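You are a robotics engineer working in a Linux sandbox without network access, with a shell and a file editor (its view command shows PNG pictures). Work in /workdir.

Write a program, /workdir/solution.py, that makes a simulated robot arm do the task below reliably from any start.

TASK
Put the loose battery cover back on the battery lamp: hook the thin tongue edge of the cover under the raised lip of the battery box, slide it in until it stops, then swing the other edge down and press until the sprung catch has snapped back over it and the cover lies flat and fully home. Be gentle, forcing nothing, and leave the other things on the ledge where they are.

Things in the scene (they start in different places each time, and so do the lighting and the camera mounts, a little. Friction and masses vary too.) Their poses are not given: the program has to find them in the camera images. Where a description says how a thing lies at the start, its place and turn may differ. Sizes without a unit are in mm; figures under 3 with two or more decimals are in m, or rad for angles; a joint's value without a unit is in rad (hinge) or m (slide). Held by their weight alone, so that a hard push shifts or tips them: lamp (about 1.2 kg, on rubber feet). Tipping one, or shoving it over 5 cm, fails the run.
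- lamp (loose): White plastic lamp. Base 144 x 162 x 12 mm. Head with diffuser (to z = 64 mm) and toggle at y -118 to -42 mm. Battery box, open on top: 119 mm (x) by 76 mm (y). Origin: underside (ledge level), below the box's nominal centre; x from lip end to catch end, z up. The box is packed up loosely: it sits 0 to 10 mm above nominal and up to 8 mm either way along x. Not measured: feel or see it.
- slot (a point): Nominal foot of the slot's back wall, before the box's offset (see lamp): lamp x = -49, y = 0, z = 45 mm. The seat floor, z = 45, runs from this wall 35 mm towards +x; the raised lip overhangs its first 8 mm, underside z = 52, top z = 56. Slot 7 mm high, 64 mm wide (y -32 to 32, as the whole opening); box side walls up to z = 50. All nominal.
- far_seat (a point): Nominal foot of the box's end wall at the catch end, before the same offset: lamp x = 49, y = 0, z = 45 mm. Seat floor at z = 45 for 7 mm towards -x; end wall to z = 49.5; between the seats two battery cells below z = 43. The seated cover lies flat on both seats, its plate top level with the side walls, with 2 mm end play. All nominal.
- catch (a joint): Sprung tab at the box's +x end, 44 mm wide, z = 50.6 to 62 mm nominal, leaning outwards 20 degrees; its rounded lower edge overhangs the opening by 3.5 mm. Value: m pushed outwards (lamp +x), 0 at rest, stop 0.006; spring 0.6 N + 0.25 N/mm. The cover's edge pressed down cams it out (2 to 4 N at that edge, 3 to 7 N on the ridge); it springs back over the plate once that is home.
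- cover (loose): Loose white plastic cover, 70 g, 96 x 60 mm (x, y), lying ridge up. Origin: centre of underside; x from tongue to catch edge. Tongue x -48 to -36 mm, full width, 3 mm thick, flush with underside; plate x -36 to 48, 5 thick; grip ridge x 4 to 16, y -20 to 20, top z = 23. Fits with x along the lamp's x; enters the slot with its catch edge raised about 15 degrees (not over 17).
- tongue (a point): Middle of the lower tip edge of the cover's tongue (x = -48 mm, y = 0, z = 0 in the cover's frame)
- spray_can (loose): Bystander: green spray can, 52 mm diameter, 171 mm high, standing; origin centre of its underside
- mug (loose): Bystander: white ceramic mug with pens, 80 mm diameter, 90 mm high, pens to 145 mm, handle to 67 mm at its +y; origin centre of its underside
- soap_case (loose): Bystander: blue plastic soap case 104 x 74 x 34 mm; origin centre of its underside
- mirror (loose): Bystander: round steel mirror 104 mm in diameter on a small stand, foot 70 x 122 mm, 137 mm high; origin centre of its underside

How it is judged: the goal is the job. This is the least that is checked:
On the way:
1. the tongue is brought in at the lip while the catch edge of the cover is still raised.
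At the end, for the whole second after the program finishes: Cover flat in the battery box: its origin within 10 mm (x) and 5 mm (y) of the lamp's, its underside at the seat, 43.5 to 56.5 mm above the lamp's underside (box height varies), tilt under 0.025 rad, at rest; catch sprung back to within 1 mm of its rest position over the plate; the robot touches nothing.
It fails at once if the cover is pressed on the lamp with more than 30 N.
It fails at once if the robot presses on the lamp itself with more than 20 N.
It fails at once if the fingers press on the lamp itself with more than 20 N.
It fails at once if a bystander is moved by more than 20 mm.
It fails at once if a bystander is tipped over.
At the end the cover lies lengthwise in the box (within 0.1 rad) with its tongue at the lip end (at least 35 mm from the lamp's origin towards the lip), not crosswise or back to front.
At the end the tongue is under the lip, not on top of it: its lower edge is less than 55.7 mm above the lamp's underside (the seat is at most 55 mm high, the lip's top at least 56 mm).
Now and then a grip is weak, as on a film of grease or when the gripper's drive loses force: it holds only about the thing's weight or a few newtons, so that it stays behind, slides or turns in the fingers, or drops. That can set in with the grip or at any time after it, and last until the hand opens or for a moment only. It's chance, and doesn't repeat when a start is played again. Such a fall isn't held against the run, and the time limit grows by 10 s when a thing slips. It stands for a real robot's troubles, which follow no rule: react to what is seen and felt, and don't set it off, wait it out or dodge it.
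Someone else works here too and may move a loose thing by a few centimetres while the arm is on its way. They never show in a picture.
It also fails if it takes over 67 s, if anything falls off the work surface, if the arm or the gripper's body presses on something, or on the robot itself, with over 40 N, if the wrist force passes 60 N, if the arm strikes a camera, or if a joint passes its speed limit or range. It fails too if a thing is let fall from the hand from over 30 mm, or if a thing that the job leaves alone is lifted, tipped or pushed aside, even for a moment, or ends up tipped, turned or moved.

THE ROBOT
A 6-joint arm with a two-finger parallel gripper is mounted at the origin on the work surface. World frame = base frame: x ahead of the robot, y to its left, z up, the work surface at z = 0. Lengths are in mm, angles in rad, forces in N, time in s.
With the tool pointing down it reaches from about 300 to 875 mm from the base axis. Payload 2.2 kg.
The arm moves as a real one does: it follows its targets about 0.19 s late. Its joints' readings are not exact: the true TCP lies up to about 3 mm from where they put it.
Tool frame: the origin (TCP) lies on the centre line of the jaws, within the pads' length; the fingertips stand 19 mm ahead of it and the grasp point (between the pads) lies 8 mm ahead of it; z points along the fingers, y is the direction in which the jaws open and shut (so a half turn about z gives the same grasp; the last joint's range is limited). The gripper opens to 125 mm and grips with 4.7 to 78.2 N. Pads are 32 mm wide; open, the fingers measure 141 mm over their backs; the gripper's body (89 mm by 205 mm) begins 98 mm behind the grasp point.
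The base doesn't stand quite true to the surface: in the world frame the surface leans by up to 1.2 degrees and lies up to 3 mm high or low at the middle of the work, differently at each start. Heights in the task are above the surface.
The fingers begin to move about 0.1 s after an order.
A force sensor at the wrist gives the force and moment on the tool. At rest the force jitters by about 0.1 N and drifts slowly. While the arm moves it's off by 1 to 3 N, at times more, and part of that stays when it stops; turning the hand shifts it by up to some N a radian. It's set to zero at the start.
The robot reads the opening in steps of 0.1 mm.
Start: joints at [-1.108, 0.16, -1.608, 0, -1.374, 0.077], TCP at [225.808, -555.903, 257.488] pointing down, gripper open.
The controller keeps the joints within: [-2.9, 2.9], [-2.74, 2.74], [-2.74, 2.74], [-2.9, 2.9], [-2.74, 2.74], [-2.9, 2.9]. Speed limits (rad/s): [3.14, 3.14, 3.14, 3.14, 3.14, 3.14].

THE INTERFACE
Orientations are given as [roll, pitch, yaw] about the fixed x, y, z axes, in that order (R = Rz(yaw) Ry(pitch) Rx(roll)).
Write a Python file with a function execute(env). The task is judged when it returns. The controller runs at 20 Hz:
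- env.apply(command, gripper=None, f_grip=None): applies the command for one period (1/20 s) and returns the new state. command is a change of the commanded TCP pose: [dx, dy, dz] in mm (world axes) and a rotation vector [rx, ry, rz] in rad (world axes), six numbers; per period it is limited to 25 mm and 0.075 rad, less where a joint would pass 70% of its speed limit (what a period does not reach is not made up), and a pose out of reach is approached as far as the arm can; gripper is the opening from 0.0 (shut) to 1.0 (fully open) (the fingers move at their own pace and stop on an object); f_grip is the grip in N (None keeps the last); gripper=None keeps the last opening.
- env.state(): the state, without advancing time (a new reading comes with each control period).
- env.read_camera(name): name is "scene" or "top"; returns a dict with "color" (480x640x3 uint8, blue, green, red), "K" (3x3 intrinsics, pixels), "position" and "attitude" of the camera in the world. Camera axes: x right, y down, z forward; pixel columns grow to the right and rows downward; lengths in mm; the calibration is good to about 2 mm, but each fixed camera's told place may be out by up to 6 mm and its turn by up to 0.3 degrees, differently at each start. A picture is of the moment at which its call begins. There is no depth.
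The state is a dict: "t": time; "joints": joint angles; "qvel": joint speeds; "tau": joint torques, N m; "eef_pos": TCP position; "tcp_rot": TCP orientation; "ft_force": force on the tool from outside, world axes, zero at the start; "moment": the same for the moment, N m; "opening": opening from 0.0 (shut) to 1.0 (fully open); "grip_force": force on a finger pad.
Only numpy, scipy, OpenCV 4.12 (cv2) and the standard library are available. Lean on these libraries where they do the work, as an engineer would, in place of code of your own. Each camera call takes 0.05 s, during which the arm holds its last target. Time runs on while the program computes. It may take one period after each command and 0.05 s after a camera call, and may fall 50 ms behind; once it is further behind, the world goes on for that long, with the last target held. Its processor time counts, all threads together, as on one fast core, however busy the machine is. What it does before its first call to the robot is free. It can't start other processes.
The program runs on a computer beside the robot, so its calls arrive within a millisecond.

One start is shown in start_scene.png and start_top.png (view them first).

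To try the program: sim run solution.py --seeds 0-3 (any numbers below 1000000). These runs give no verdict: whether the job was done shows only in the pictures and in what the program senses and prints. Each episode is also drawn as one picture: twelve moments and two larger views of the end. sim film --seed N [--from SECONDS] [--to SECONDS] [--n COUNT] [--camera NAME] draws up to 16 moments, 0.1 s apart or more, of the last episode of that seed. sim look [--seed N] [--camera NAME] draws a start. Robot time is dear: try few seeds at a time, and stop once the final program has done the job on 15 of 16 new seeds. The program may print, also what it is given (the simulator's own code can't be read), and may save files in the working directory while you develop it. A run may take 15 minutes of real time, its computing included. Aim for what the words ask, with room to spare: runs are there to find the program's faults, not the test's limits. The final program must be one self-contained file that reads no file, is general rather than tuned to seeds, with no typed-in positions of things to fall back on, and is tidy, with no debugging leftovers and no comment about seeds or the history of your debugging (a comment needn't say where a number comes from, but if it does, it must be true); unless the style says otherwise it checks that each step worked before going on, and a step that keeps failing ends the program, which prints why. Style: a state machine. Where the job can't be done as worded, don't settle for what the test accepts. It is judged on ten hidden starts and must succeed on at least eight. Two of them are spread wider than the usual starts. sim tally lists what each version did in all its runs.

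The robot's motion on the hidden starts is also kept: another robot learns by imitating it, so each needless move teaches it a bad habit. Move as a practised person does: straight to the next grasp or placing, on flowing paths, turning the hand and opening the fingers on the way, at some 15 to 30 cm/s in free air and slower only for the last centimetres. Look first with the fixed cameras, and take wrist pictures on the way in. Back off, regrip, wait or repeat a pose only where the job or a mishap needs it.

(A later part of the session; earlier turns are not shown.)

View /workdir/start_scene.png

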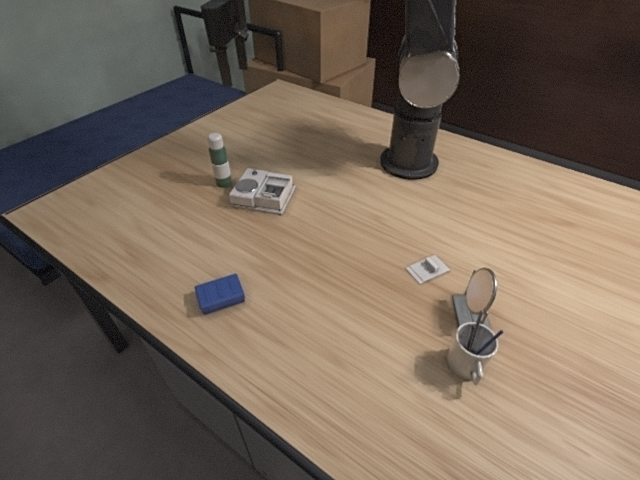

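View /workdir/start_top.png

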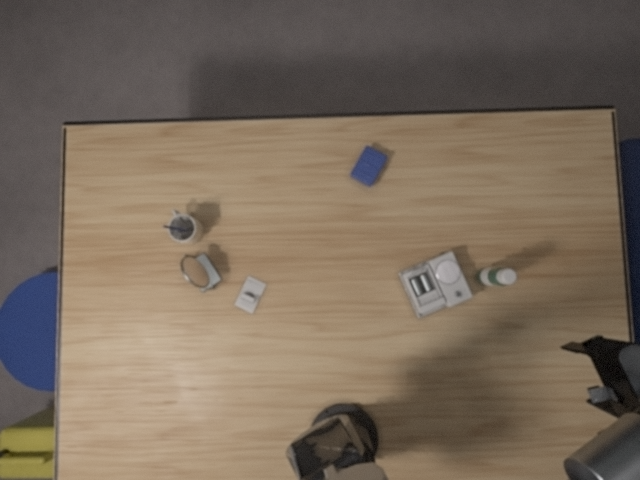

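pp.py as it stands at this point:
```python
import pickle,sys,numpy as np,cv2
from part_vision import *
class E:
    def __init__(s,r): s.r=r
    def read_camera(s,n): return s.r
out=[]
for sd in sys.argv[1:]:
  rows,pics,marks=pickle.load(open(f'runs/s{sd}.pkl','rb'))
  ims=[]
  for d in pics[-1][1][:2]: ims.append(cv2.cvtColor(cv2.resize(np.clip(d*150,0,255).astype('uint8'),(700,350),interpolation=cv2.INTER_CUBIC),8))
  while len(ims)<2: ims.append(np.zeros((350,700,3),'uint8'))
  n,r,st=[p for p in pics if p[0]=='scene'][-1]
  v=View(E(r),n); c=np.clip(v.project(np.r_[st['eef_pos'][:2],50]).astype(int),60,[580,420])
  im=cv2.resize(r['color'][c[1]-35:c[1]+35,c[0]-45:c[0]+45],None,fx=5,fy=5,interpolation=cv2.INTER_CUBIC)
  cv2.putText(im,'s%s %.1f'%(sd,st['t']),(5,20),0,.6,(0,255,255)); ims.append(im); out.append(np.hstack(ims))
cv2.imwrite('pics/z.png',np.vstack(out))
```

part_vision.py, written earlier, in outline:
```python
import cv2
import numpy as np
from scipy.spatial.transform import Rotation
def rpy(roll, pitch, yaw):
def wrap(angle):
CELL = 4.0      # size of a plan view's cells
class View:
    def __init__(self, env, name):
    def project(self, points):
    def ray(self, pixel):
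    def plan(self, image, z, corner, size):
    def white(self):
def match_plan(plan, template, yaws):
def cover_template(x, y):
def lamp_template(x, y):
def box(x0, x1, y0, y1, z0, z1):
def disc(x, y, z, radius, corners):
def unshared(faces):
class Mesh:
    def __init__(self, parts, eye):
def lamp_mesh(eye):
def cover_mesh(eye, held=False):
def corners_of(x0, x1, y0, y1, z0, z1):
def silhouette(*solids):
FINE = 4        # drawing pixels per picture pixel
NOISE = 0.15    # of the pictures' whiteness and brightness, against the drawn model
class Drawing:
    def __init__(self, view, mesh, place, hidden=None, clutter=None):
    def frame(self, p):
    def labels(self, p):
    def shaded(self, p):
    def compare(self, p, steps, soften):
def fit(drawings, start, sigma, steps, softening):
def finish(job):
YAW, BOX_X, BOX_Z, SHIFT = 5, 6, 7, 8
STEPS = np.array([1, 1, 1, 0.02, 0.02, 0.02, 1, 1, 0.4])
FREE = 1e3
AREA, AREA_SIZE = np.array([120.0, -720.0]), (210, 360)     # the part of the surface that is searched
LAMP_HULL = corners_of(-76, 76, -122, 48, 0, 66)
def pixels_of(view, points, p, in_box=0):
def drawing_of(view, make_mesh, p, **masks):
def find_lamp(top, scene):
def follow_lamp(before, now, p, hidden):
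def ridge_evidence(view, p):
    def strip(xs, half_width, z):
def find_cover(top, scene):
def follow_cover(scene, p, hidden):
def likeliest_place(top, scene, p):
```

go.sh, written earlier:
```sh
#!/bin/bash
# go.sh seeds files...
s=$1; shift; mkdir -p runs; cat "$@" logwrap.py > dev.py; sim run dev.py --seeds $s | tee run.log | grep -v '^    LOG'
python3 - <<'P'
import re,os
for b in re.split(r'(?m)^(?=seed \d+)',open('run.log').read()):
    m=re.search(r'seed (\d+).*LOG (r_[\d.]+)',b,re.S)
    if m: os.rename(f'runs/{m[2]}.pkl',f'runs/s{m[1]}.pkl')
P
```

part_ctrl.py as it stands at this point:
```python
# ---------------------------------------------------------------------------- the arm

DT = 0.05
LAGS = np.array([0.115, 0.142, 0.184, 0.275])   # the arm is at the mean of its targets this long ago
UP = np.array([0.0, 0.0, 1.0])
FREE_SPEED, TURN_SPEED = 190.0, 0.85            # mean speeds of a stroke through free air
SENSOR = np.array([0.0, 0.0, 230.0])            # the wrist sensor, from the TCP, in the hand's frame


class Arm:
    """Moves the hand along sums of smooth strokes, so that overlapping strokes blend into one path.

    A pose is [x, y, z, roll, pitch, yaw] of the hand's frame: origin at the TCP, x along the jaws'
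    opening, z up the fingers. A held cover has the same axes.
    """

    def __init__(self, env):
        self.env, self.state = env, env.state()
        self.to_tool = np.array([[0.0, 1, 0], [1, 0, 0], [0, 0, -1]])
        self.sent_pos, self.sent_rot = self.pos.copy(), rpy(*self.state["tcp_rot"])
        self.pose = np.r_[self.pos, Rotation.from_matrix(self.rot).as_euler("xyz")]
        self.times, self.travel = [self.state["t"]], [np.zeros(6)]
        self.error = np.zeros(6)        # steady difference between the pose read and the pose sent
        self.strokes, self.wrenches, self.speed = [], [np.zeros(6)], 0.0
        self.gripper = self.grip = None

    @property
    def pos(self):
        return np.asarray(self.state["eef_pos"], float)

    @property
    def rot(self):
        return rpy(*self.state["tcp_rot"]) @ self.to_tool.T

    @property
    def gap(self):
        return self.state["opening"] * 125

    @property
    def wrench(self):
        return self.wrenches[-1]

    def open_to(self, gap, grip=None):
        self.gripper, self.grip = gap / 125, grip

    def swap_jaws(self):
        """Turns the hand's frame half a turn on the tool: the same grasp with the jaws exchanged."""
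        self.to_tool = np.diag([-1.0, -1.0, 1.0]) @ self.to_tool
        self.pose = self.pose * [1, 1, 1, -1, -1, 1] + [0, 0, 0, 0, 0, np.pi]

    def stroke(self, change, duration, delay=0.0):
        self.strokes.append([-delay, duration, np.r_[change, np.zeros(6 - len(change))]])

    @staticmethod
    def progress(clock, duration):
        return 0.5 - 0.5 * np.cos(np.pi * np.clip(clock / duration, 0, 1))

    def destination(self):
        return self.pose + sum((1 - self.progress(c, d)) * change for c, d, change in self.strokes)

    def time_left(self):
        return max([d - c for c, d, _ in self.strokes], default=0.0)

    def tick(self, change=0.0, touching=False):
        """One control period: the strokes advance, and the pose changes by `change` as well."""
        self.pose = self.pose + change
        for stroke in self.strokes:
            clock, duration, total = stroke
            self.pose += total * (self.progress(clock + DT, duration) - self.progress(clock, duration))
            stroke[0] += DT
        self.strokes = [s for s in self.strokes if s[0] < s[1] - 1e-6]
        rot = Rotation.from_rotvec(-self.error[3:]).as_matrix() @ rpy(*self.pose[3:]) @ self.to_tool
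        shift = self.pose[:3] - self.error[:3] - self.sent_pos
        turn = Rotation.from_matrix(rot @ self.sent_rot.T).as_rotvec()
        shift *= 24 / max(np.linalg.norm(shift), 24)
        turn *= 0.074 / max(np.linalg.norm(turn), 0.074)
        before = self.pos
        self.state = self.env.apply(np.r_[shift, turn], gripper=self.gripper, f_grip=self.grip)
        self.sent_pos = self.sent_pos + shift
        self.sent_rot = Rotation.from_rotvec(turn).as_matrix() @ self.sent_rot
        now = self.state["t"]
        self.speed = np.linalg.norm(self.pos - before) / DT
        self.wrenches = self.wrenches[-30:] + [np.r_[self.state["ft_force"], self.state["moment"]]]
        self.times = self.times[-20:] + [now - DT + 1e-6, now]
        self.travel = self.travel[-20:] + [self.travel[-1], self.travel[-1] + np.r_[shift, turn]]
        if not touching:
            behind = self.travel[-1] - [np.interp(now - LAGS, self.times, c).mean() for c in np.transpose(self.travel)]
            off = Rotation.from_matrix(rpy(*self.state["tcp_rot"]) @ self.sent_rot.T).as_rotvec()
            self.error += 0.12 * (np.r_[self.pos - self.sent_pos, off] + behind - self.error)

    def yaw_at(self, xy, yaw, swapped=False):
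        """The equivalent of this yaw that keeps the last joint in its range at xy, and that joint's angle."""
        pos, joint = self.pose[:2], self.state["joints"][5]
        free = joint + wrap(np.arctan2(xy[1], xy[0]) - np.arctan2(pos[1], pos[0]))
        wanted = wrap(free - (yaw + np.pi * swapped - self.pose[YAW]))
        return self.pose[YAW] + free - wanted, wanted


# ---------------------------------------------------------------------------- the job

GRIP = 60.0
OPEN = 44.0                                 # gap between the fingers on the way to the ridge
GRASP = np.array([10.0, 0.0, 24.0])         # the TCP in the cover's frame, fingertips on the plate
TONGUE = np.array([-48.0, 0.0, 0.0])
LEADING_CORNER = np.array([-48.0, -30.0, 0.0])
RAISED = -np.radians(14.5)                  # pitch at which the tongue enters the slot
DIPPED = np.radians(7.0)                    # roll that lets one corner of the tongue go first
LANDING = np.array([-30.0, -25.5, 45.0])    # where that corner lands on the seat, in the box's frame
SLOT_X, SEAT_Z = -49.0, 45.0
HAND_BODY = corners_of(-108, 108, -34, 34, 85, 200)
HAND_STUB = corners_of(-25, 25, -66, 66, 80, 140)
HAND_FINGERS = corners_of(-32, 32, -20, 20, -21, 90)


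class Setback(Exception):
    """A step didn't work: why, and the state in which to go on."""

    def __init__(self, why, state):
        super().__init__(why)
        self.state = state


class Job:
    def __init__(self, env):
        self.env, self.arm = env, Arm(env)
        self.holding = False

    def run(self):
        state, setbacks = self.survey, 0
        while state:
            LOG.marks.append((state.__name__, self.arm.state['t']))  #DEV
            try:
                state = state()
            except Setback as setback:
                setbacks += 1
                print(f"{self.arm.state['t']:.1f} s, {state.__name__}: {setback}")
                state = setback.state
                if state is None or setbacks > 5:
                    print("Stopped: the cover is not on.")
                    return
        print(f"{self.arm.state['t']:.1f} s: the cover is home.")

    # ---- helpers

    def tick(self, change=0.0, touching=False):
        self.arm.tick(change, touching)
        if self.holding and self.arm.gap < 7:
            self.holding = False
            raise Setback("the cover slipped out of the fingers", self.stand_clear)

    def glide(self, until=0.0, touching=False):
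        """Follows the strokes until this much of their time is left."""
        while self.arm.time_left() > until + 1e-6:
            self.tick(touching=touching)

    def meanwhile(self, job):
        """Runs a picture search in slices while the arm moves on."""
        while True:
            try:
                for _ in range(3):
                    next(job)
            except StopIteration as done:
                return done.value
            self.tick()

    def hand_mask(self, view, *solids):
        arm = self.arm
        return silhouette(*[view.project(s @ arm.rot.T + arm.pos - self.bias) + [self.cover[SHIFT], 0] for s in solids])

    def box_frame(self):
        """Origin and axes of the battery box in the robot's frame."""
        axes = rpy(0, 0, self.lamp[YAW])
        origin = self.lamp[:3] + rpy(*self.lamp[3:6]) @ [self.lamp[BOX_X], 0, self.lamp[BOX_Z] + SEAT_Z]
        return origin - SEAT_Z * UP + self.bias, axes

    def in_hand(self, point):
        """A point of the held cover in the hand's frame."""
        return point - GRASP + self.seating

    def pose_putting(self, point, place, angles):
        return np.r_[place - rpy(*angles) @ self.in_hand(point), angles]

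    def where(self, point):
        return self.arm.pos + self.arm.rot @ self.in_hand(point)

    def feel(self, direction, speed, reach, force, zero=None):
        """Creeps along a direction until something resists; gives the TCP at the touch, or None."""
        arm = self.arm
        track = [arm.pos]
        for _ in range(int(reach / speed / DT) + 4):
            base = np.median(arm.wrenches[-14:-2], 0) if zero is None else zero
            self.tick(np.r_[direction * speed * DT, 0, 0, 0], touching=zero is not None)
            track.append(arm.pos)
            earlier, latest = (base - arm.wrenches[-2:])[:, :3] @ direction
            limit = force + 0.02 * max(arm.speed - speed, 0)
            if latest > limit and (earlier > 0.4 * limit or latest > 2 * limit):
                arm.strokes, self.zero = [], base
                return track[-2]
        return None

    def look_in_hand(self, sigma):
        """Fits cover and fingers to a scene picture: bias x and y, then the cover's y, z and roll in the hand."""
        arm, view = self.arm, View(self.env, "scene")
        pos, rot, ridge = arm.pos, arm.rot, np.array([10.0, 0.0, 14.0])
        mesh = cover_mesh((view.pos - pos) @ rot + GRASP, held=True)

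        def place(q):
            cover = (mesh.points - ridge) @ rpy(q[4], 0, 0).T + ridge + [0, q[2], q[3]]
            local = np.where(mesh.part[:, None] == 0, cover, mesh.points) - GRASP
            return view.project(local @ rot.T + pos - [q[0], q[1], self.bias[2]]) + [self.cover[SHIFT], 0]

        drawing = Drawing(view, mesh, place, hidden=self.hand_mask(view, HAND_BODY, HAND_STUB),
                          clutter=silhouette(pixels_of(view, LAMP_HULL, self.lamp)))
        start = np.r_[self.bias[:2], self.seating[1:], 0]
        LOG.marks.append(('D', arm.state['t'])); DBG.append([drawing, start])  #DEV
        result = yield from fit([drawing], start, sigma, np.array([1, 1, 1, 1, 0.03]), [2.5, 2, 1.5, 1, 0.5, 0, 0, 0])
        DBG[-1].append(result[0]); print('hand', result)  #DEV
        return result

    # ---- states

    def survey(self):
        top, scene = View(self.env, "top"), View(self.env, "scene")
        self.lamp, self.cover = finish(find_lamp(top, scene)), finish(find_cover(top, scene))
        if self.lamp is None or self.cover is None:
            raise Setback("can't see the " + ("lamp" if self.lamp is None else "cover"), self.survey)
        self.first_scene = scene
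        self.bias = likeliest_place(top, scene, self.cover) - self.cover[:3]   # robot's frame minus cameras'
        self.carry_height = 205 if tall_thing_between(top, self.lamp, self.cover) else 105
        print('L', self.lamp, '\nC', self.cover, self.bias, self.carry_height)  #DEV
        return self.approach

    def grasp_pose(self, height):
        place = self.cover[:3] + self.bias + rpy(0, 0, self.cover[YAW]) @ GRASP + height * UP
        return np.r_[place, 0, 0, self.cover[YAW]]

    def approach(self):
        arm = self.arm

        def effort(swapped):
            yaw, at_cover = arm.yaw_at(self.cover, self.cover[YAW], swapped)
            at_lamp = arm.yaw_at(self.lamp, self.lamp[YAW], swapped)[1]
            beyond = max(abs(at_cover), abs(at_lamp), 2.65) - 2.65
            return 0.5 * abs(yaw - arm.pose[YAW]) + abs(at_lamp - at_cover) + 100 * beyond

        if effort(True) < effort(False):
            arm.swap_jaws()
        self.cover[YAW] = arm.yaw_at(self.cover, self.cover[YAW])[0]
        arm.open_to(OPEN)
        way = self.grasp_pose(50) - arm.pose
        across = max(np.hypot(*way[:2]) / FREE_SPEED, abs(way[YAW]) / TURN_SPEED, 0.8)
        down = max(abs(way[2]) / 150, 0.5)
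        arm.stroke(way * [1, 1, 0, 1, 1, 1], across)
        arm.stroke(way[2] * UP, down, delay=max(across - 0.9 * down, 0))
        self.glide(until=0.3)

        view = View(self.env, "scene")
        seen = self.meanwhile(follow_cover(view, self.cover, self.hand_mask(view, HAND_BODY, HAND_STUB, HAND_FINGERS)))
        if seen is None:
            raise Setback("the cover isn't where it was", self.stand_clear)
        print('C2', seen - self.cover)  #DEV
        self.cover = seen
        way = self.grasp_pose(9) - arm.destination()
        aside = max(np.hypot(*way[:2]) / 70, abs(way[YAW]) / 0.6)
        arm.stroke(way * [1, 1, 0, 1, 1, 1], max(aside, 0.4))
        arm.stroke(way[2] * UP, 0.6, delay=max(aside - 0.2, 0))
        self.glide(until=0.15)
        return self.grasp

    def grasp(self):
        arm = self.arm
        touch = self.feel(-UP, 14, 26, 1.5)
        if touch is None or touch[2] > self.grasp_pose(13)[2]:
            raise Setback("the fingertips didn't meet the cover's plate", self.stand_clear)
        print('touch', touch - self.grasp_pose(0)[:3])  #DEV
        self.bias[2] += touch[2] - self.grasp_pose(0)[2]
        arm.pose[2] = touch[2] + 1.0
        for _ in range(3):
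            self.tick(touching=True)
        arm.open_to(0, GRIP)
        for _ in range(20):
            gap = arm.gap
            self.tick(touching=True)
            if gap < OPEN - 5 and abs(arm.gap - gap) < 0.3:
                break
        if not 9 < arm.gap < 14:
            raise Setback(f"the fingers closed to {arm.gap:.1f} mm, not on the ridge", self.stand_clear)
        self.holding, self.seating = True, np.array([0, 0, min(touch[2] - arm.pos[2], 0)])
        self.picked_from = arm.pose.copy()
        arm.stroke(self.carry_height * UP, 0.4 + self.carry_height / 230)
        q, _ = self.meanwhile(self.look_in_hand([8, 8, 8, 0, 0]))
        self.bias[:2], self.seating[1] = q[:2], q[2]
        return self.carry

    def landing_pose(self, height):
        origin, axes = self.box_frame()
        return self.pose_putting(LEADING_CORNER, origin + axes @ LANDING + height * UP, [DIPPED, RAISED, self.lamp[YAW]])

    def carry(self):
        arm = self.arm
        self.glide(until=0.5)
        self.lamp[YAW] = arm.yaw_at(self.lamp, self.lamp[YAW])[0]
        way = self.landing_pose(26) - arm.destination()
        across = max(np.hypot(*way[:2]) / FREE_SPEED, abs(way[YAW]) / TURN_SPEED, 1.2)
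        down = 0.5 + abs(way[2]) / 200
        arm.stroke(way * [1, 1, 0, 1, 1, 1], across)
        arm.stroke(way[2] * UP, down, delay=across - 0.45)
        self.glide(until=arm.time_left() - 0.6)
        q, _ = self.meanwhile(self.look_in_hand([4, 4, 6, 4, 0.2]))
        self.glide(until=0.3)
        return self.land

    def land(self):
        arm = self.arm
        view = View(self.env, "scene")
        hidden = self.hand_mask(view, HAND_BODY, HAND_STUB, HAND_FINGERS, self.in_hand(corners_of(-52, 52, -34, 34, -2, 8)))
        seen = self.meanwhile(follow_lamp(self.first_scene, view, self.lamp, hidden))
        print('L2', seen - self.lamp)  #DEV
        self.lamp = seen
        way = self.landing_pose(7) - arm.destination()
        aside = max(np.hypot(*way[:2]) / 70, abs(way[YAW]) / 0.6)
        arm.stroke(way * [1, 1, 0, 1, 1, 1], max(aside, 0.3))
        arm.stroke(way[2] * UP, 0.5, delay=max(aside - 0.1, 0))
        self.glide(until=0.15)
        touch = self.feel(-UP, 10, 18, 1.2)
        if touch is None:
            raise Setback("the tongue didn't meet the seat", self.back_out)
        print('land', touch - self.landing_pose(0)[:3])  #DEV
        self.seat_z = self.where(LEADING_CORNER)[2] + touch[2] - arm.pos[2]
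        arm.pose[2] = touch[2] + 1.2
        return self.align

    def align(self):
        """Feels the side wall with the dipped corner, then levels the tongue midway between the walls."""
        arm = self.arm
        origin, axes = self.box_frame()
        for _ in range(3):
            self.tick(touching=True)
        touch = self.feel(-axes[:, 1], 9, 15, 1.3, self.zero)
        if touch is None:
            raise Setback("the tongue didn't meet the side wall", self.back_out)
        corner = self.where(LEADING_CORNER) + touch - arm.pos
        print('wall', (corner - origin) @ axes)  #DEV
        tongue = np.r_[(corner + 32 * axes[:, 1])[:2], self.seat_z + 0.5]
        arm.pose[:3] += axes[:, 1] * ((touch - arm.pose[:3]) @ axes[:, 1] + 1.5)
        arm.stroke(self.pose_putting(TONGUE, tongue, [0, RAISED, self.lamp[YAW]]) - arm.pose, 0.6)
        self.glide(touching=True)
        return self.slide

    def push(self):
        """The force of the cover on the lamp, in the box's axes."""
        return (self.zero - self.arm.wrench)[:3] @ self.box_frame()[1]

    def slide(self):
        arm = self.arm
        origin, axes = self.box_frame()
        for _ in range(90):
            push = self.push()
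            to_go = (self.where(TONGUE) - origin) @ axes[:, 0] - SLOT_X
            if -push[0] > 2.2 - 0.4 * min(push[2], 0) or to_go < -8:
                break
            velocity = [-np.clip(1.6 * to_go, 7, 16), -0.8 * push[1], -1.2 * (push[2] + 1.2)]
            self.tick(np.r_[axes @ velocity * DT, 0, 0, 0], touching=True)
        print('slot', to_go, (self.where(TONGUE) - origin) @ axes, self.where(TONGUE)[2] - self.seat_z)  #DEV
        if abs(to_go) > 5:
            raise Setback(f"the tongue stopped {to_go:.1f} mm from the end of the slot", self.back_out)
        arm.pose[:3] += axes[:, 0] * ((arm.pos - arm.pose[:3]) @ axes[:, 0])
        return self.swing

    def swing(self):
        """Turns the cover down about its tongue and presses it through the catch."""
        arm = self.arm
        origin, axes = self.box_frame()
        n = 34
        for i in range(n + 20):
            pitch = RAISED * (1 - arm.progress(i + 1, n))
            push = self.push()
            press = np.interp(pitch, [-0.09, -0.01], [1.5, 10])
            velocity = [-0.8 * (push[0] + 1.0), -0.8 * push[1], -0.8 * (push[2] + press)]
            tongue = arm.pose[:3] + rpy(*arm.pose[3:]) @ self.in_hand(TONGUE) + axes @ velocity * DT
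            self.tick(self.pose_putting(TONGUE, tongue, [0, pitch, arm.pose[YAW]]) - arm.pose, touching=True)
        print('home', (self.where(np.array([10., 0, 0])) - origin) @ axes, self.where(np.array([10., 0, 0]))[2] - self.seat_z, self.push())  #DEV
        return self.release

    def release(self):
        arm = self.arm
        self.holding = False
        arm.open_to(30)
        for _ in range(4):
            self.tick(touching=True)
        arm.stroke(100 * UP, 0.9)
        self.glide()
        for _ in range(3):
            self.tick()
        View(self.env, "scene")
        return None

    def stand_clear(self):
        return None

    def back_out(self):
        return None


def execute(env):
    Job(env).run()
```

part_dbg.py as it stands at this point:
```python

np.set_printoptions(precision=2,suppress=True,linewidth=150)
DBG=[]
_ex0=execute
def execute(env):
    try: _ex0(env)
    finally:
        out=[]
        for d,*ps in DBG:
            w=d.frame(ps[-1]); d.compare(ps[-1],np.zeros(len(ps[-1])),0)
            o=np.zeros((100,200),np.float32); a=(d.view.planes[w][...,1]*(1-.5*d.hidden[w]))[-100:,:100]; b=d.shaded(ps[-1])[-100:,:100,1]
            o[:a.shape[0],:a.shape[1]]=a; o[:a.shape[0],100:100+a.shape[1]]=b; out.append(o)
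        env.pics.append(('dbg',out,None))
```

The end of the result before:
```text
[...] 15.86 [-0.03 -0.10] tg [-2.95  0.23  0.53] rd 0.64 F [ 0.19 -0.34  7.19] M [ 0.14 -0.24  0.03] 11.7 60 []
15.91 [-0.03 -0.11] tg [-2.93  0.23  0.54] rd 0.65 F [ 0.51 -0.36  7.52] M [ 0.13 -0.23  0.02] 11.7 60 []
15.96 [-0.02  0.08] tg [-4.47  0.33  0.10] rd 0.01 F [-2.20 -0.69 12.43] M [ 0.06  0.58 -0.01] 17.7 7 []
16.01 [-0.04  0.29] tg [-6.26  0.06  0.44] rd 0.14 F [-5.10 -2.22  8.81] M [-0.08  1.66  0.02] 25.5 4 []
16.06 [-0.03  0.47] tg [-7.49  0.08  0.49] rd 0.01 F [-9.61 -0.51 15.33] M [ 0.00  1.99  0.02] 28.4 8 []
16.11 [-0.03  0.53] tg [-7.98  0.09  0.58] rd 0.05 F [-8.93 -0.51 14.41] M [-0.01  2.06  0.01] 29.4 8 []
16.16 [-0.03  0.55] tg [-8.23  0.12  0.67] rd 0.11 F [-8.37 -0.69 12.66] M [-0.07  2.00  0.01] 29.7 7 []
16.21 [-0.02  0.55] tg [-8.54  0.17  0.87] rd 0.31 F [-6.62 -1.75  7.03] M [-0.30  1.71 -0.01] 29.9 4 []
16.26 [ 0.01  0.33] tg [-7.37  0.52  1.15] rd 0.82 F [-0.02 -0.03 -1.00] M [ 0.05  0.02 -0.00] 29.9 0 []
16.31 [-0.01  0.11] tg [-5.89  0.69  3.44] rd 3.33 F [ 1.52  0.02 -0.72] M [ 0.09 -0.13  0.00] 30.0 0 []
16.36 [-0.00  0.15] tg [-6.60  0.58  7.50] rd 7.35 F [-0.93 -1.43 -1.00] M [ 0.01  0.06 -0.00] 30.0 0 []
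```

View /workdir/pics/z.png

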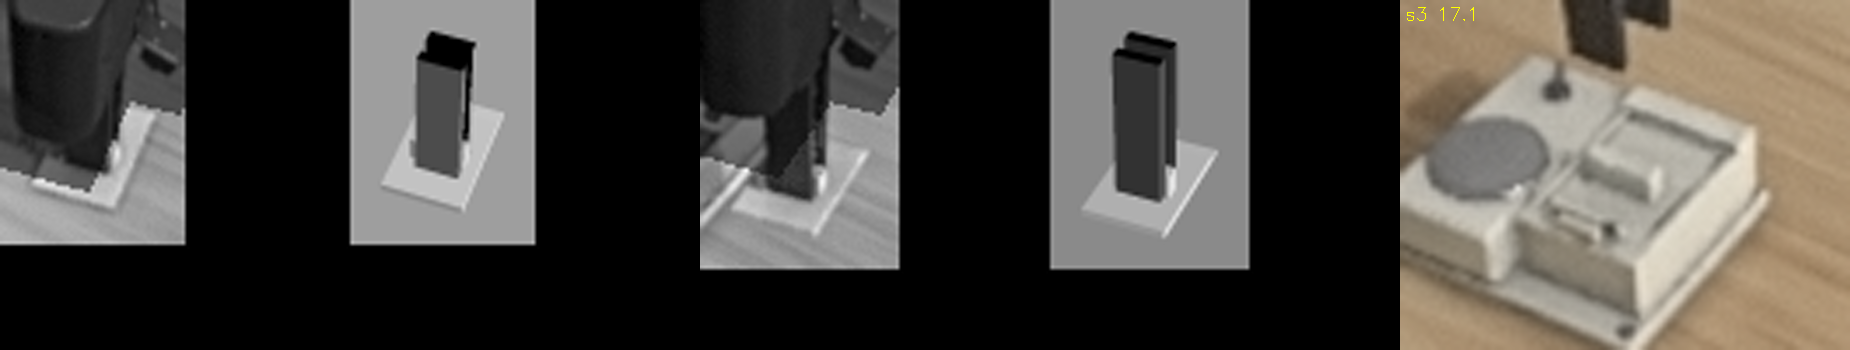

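```bash
cd /workdir; python3 - <<'E'
s=open('part_ctrl.py').read()
s=s.replace('''HAND_BODY = corners_of(-108, 108, -34, 34, 85, 200)
HAND_STUB = corners_of(-25, 25, -66, 66, 80, 140)
''','''HAND_BODY = np.vstack([corners_of(-104, 104, -14, 14, 92, 200), corners_of(-86, 86, -30, 30, 92, 200)])
HAND_STUB = corners_of(-20, 20, -75, 75, 105, 150)
''')
s=s.replace('SENSOR = np.array([0.0, 0.0, 230.0])            # the wrist sensor, from the TCP, in the hand\'s frame','SENSOR = np.array([0.0, 0.0, 246.0])            # the wrist sensor, from the TCP, in the hand\'s frame\nTOOL_MOMENT = 1.83                              # the hand\'s weight times its lever at the sensor, N m')
a=s.index('    def swing(self)'); b=s.index('    def stand_clear')
s=s[:a]+'''    def end_loads(self):
        """How hard the cover presses on the lamp at its tongue and at its catch edge."""
        arm = self.arm
        rot, force = arm.rot, (arm.wrench - self.zero)[:3]
        moment = arm.wrench[3:] - self.zero[3:] - TOOL_MOMENT * np.cross(UP, rot[:, 2] - self.zero_axis)
        about_tongue = 1000 * moment + np.cross(rot @ (SENSOR - self.in_hand(TONGUE)), force)
        edge = -about_tongue @ rot[:, 1] / 96
        return force[2] - edge, edge

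    def swing(self):
        """Turns the cover down about its tongue and presses it through the catch."""
        arm = self.arm
        origin, axes = self.box_frame()
        pressed = 0
        for i in range(90):
            pitch, push = arm.pose[4], self.push()
            at_tongue, at_edge = self.end_loads()
            pressed = pressed + 1 if at_edge > 5.5 else 0
            if pressed >= 3:
                break
            rate = min(0.05 * (i + 1), np.interp(pitch, [-0.13, -0.05], [0.3, 0.07]), 0.02 * (8 - at_edge))
            pitch = min(pitch + rate * DT, 0.05)
            press = np.interp(pitch, [-0.1, -0.03], [1.5, 3])
            velocity = [-0.8 * (push[0] + 1.0), -0.8 * push[1], 0.8 * (at_tongue - press)]
            tongue = arm.pose[:3] + rpy(*arm.pose[3:]) @ self.in_hand(TONGUE) + axes @ velocity * DT
            self.tick(self.pose_putting(TONGUE, tongue, [0, pitch, arm.pose[YAW]]) - arm.pose, touching=True)
            TR.append((pitch, at_tongue, at_edge, self.where(np.array([10., 0, 0]))[2] - self.seat_z))  #DEV
        print('home', i, 'pitch %.3f' % arm.pose[4], self.where(np.array([10., 0, 0]))[2] - self.seat_z, np.array(self.end_loads()), self.push())  #DEV
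        return self.release

    def release(self):
        arm = self.arm
        self.holding = False
        arm.pose[:3] = arm.pos + 0.5 * UP
        for _ in range(3):
            self.tick(touching=True)
        arm.open_to(30)
        arm.stroke(100 * UP, 0.9)
        self.glide(touching=True)
        for _ in range(3):
            self.tick()
        View(self.env, "scene")
        return None

'''+s[b:]
s=s.replace("arm.strokes, self.zero = [], base","arm.strokes = []\n                if zero is None:\n                    self.zero, self.zero_axis = base, arm.rot[:, 2]")
open('part_ctrl.py','w').write(s)
s=open('part_dbg.py').read()
s=s.replace("DBG=[]","DBG=[];TR=[]").replace("('dbg',out,None)","('dbg',out,TR)")
open('part_dbg.py','w').write(s)
E
python3 - <<'E'
import pickle,numpy as np
from scipy.spatial.transform import Rotation as Rot
rows,_,_=pickle.load(open('/workdir/runs/s3.pkl','rb'))
for r in rows:
    if 8.6<r['t']<8.8: print(r['moment'], np.cross([0,0,1],-Rot.from_euler('xyz',r['tcp_rot']).as_matrix()[:,2]))
E
```

```text
[-2.35973738e-01  4.18100638e-01  3.41123778e-04] [ 0.1386152  -0.23926947  0.        ]
[-0.23033087  0.41994703 -0.01247087] [ 0.13856111 -0.23961168  0.        ]
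[-0.22235871  0.44024127 -0.0116747 ] [ 0.13853841 -0.23972484  0.        ]
[-0.23101024  0.43330428  0.00630593] [ 0.13854703 -0.23970602  0.        ]
```

```bash
cd /workdir; sed -i 's/TOOL_MOMENT = 1.83/TOOL_MOMENT = 1.78/; s/self.zero\[3:\] - TOOL_MOMENT/self.zero[3:] + TOOL_MOMENT/' part_ctrl.py; ./go.sh 4-8 part_vision.py part_ctrl.py part_dbg.py; python3 pp.py 4 5 6 7 8
```

View /workdir/pics/z.png

```text
seed 4: ran (15.68 s, 0.28 s of it while the program computed)
  peaks (forces smoothed over 0.04 s; joint_speed as a share of its limit): {'wrist_N': 12.07, 'joint_speed': 0.55}
  printed:
    L [573.7  114.13   6.61   0.02   0.01  -0.38   2.37   4.24  -0.15] 
    C [ 644.74 -164.42    3.12    0.      0.      0.76    0.      0.     -1.  ] [ 0.51 -1.84 -2.28] 105
    C2 [-0.53 -0.71  0.    0.    0.    0.    0.    0.    0.  ]
    touch [ 0.33 -0.15  2.09]
    hand (array([ 2.43, -0.83, -1.52,  0.  ,  0.  ]), np.float32(0.1878405))
    hand (array([ 4.64,  0.63, -2.69, -2.84,  0.05]), np.float32(0.18617296))
    L2 [0. 0. 0. 0. 0. 0. 0. 0. 0.]
    land [-0.44  0.03  1.24]
    wall [-30.22 -25.37  45.49]
    slot 1.626837176711554 [-47.37   4.62  47.96] 1.6646370597776752
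    home 53 pitch 0.032 0.02105532569757429 [1.52 8.14] [ 0.63  0.82 -9.65]
    14.3 s: the cover is home.
seed 5: ran (19.93 s, 0.28 s of it while the program computed)
  peaks (forces smoothed over 0.04 s; joint_speed as a share of its limit): {'wrist_N': 9.95, 'joint_speed': 0.62}
  printed:
    L [ 555.04 -223.97   -3.18    0.03    0.01   -0.2     8.87    3.31   -2.54] 
    C [568.44 188.97   2.46   0.     0.     3.85   0.     0.    -1.09] [ 0.28 -1.2  -1.97] 105
    C2 [0.08 0.03 0.   0.   0.   0.   0.   0.   0.  ]
    touch [0.17 0.06 1.45]
    hand (array([0.66, 0.33, 0.5 , 0.  , 0.  ]), np.float32(0.31626466))
    hand (array([ 2.73, -1.49,  3.28, -1.51, -0.01]), np.float32(0.26991257))
    L2 [0. 0. 0. 0. 0. 0. 0. 0. 0.]
    land [-0.47 -1.37  0.2 ]
    wall [-30.16 -38.98  45.59]
    slot 1.4411799197799269 [-47.56  -6.52  47.68] 2.4873377205509044
    home 56 pitch 0.045 2.12664999331772 [3.29 8.12] [  0.92  -0.91 -11.4 ]
    18.6 s: the cover is home.
seed 6: ran (19.97 s, 0.27 s of it while the program computed)
  peaks (forces smoothed over 0.04 s; joint_speed as a share of its limit): {'wrist_N': 9.14, 'joint_speed': 0.31}
  printed:
    L [481.63 261.06  -2.25   0.     0.01  -0.11  -2.91   2.14  -0.21] 
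    C [ 577.44 -139.2    -4.31    0.      0.      2.77    0.      0.     -0.68] [1.3  0.32 3.24] 105
    C2 [ 0.03 -0.16  0.    0.    0.    0.    0.    0.    0.  ]
    touch [0.41 0.45 3.67]
    hand (array([ 0.98,  3.65, -2.31,  0.  ,  0.  ]), np.float32(0.39489895))
    hand (array([ 1.19,  3.99, -2.16,  0.84, -0.05]), np.float32(0.3559038))
    L2 [0. 0. 0. 0. 0. 0. 0. 0. 0.]
    land [ 0.    0.15 -1.46]
    wall [-30.09 -38.85  44.55]
    slot 1.1053149862755305 [-47.89  -7.45  44.51] 0.992960584924333
    home 55 pitch 0.039 -0.037077489634953054 [1.17 8.16] [ 0.79  0.22 -9.33]
    18.6 s: the cover is home.
seed 7: ran (18.49 s, 0.29 s of it while the program computed)
  peaks (forces smoothed over 0.04 s; joint_speed as a share of its limit): {'wrist_N': 11.24, 'joint_speed': 0.34}
  printed:
    L [594.52 -95.71   1.8    0.03  -0.01  -0.24   2.76   3.04   1.63] 
    C [593.3  137.85   2.43   0.     0.    -0.57   0.     0.     1.85] [-1.53  1.69 -1.72] 105
    C2 [-0.05 -0.05  0.    0.    0.   -0.    0.    0.    0.  ]
    touch [0.28 0.12 2.23]
    hand (array([ 2.53,  0.43, -0.72,  0.  ,  0.  ]), np.float32(0.4374845))
    hand (array([ 1.42,  0.18, -0.5 ,  1.22,  0.04]), np.float32(0.32455492))
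    L2 [0. 0. 0. 0. 0. 0. 0. 0. 0.]
    land [-0.1  -0.62 -3.6 ]
    wall [-30.9  -32.42  41.62]
    slot -3.466920801999045 [-52.47   0.19  41.83] 0.4318865537226273
    home 50 pitch 0.019 0.5655512772024451 [0.16 9.66] [ 2.62 -0.51 -9.82]
    17.1 s: the cover is home.
seed 8: ran (18.77 s, 0.33 s of it while the program computed)
  peaks (forces smoothed over 0.04 s; joint_speed as a share of its limit): {'wrist_N': 8.91, 'joint_speed': 0.51}; upsets: ['cover was moved 16 mm at 2.2 s']
  printed:
    L [508.5  271.    -7.54  -0.     0.     0.26  -0.31   2.88  -0.37] 
    C [ 534.83 -262.32   -4.33    0.      0.     -1.17    0.      0.     -0.85] [1.57 0.36 3.15] 205
    C2 [ 9.12 12.5   0.    0.    0.   -0.01  0.    0.    0.  ]
    touch [0.01 0.21 1.93]
    hand (array([-1.74,  0.62, -4.22,  0.  ,  0.  ]), np.float32(0.20250666))
    hand (array([ 1.97,  4.49, -8.4 , -3.73,  0.01]), np.float32(0.30938226))
    L2 [0. 0. 0. 0. 0. 0. 0. 0. 0.]
    land [-0.13  0.43  1.19]
    wall [-30.16 -36.02  47.02]
    slot 0.47209812045632304 [-48.53  -4.13  47.14] 0.9792268744162271
    home 53 pitch 0.033 0.5724935931238804 [1.2  9.46] [  1.64   0.22 -10.66]
    17.4 s: the cover is home.
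seed 4 drawn, picture: /workdir/pics/film_21_4.png
seed 5 drawn, picture: /workdir/pics/film_21_5.png
seed 6 drawn, picture: /workdir/pics/film_21_6.png
seed 7 drawn, picture: /workdir/pics/film_21_7.png
seed 8 drawn, picture: /workdir/pics/film_21_8.png
5 run
```

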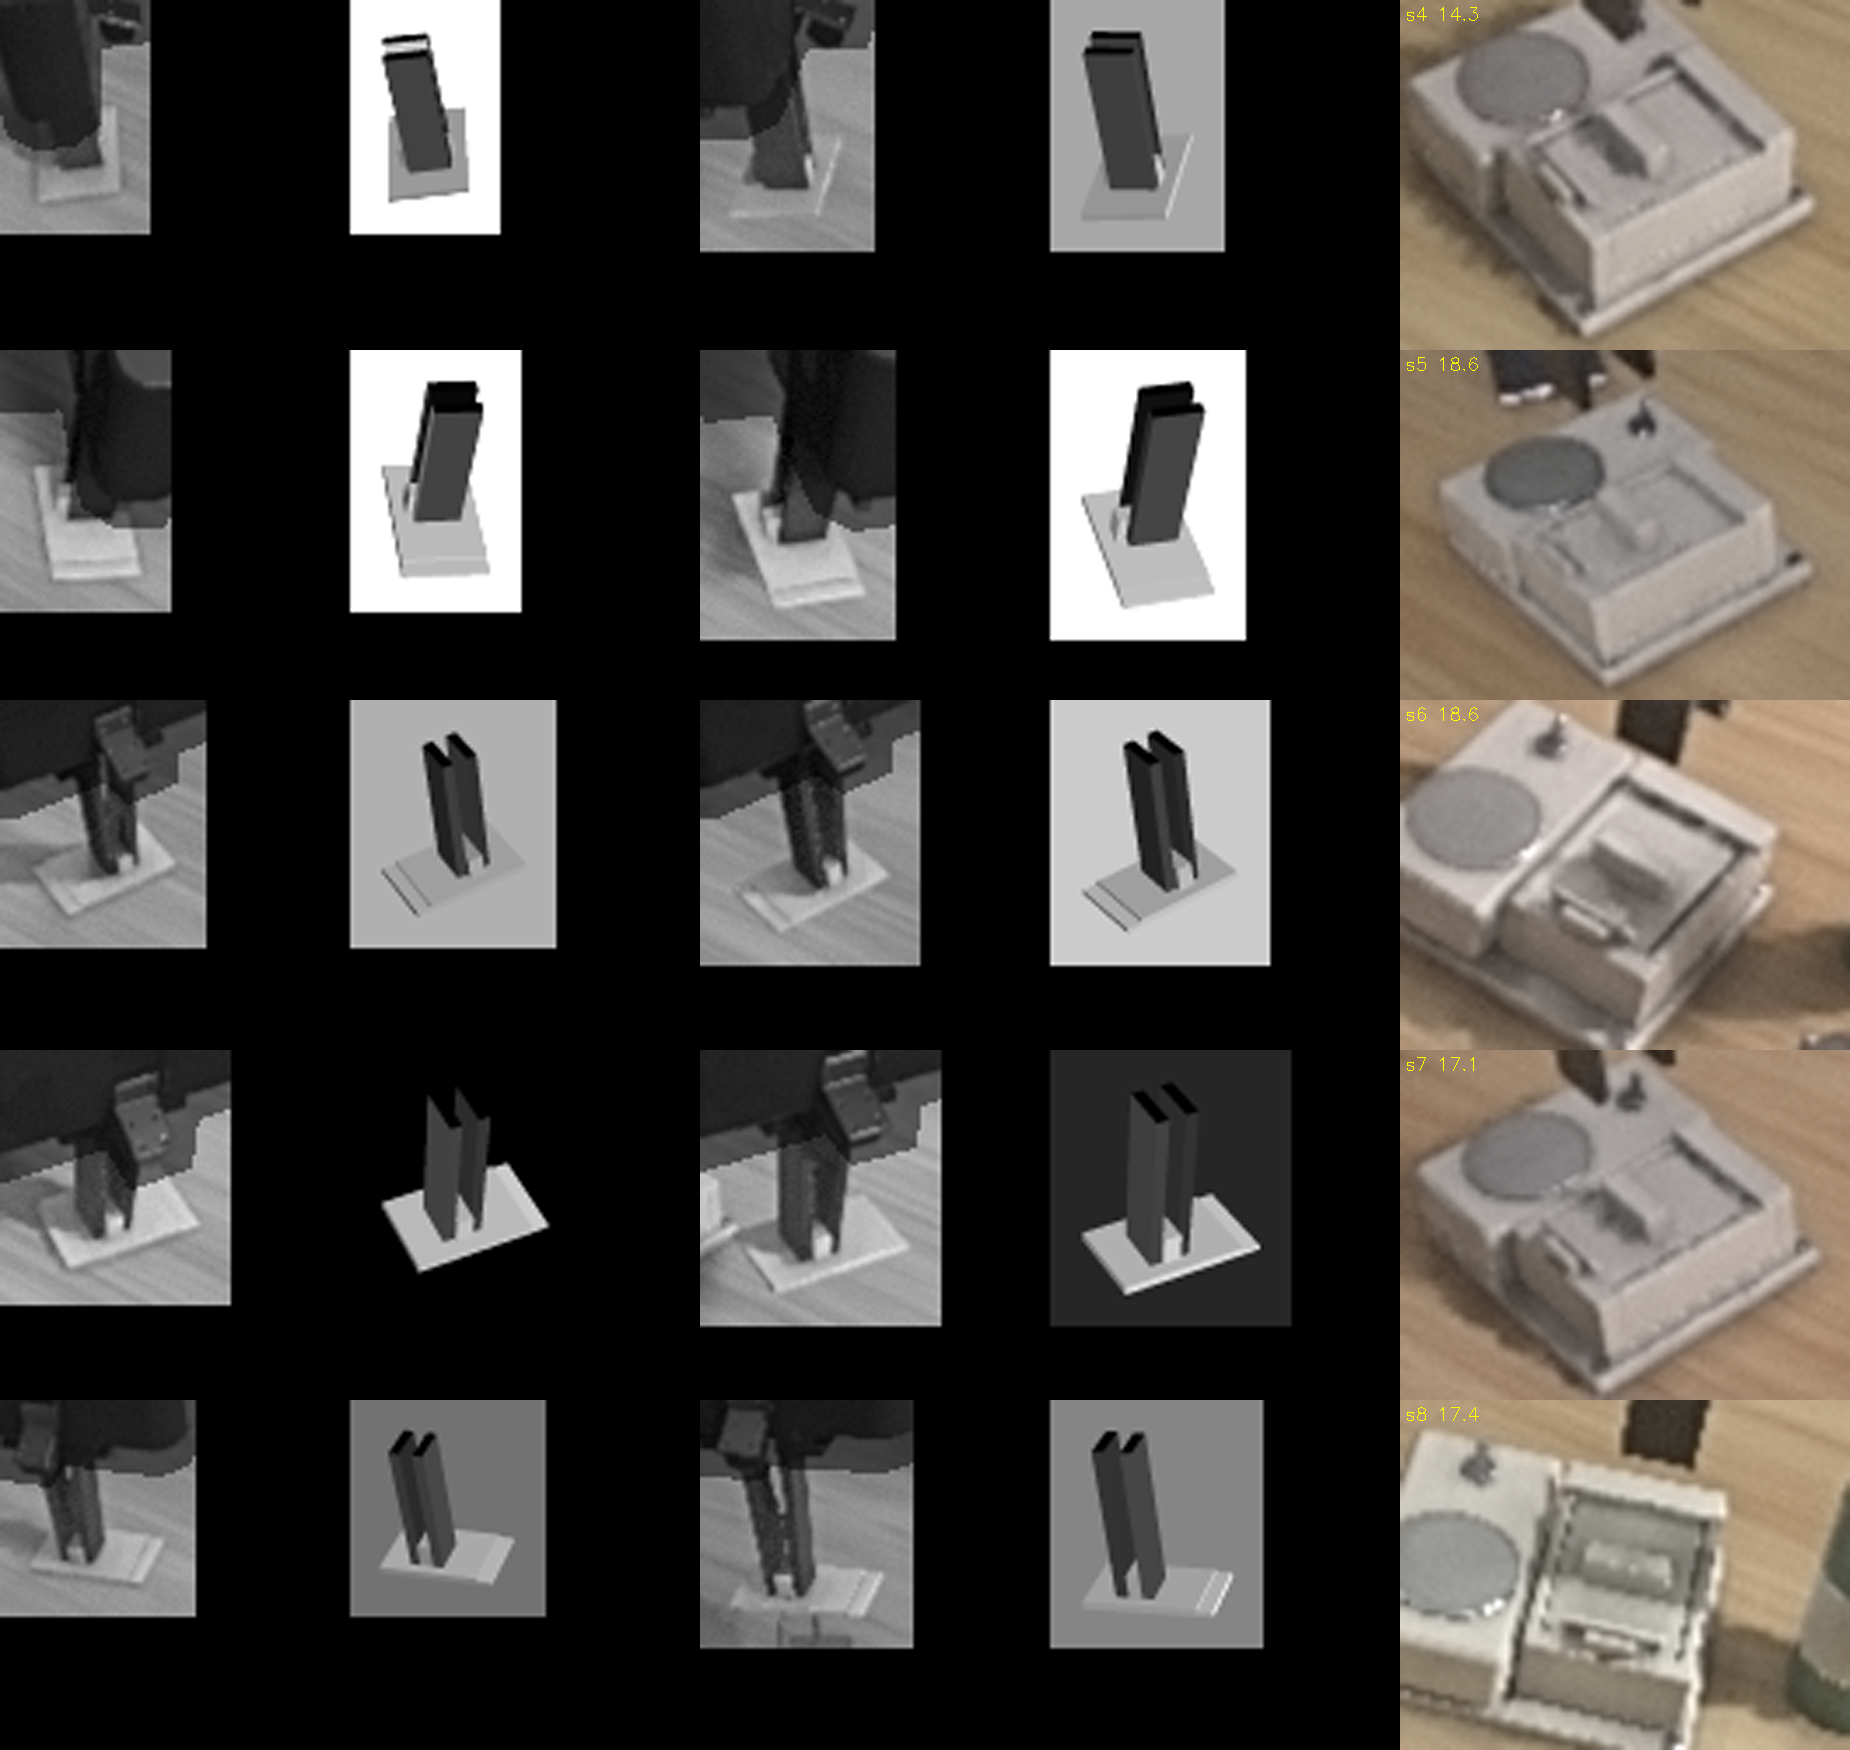

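```bash
cd /workdir; cat > fz.py <<'E'
import pickle,sys,numpy as np,cv2
from part_vision import *
class E:
    def __init__(s,r): s.r=r
    def read_camera(s,n): return s.r
out=[]
for sd in (4,6,7,8):
  rows,pics,marks=pickle.load(open(f'runs/s{sd}.pkl','rb'))
  ims=[]
  for n,r,st in pics[2:6]:
    v=View(E(r),n); c=np.clip(v.project(st['eef_pos']).astype(int),60,[580,420])
    im=cv2.resize((255*(r['color'][c[1]-40:c[1]+40,c[0]-40:c[0]+40]/255.)**.75).astype('uint8'),None,fx=6,fy=6,interpolation=cv2.INTER_CUBIC); ims.append(im)
  out.append(np.hstack(ims))
cv2.imwrite('pics/z.png',np.vstack(out))
E
python3 fz.py
```

View /workdir/pics/z.png

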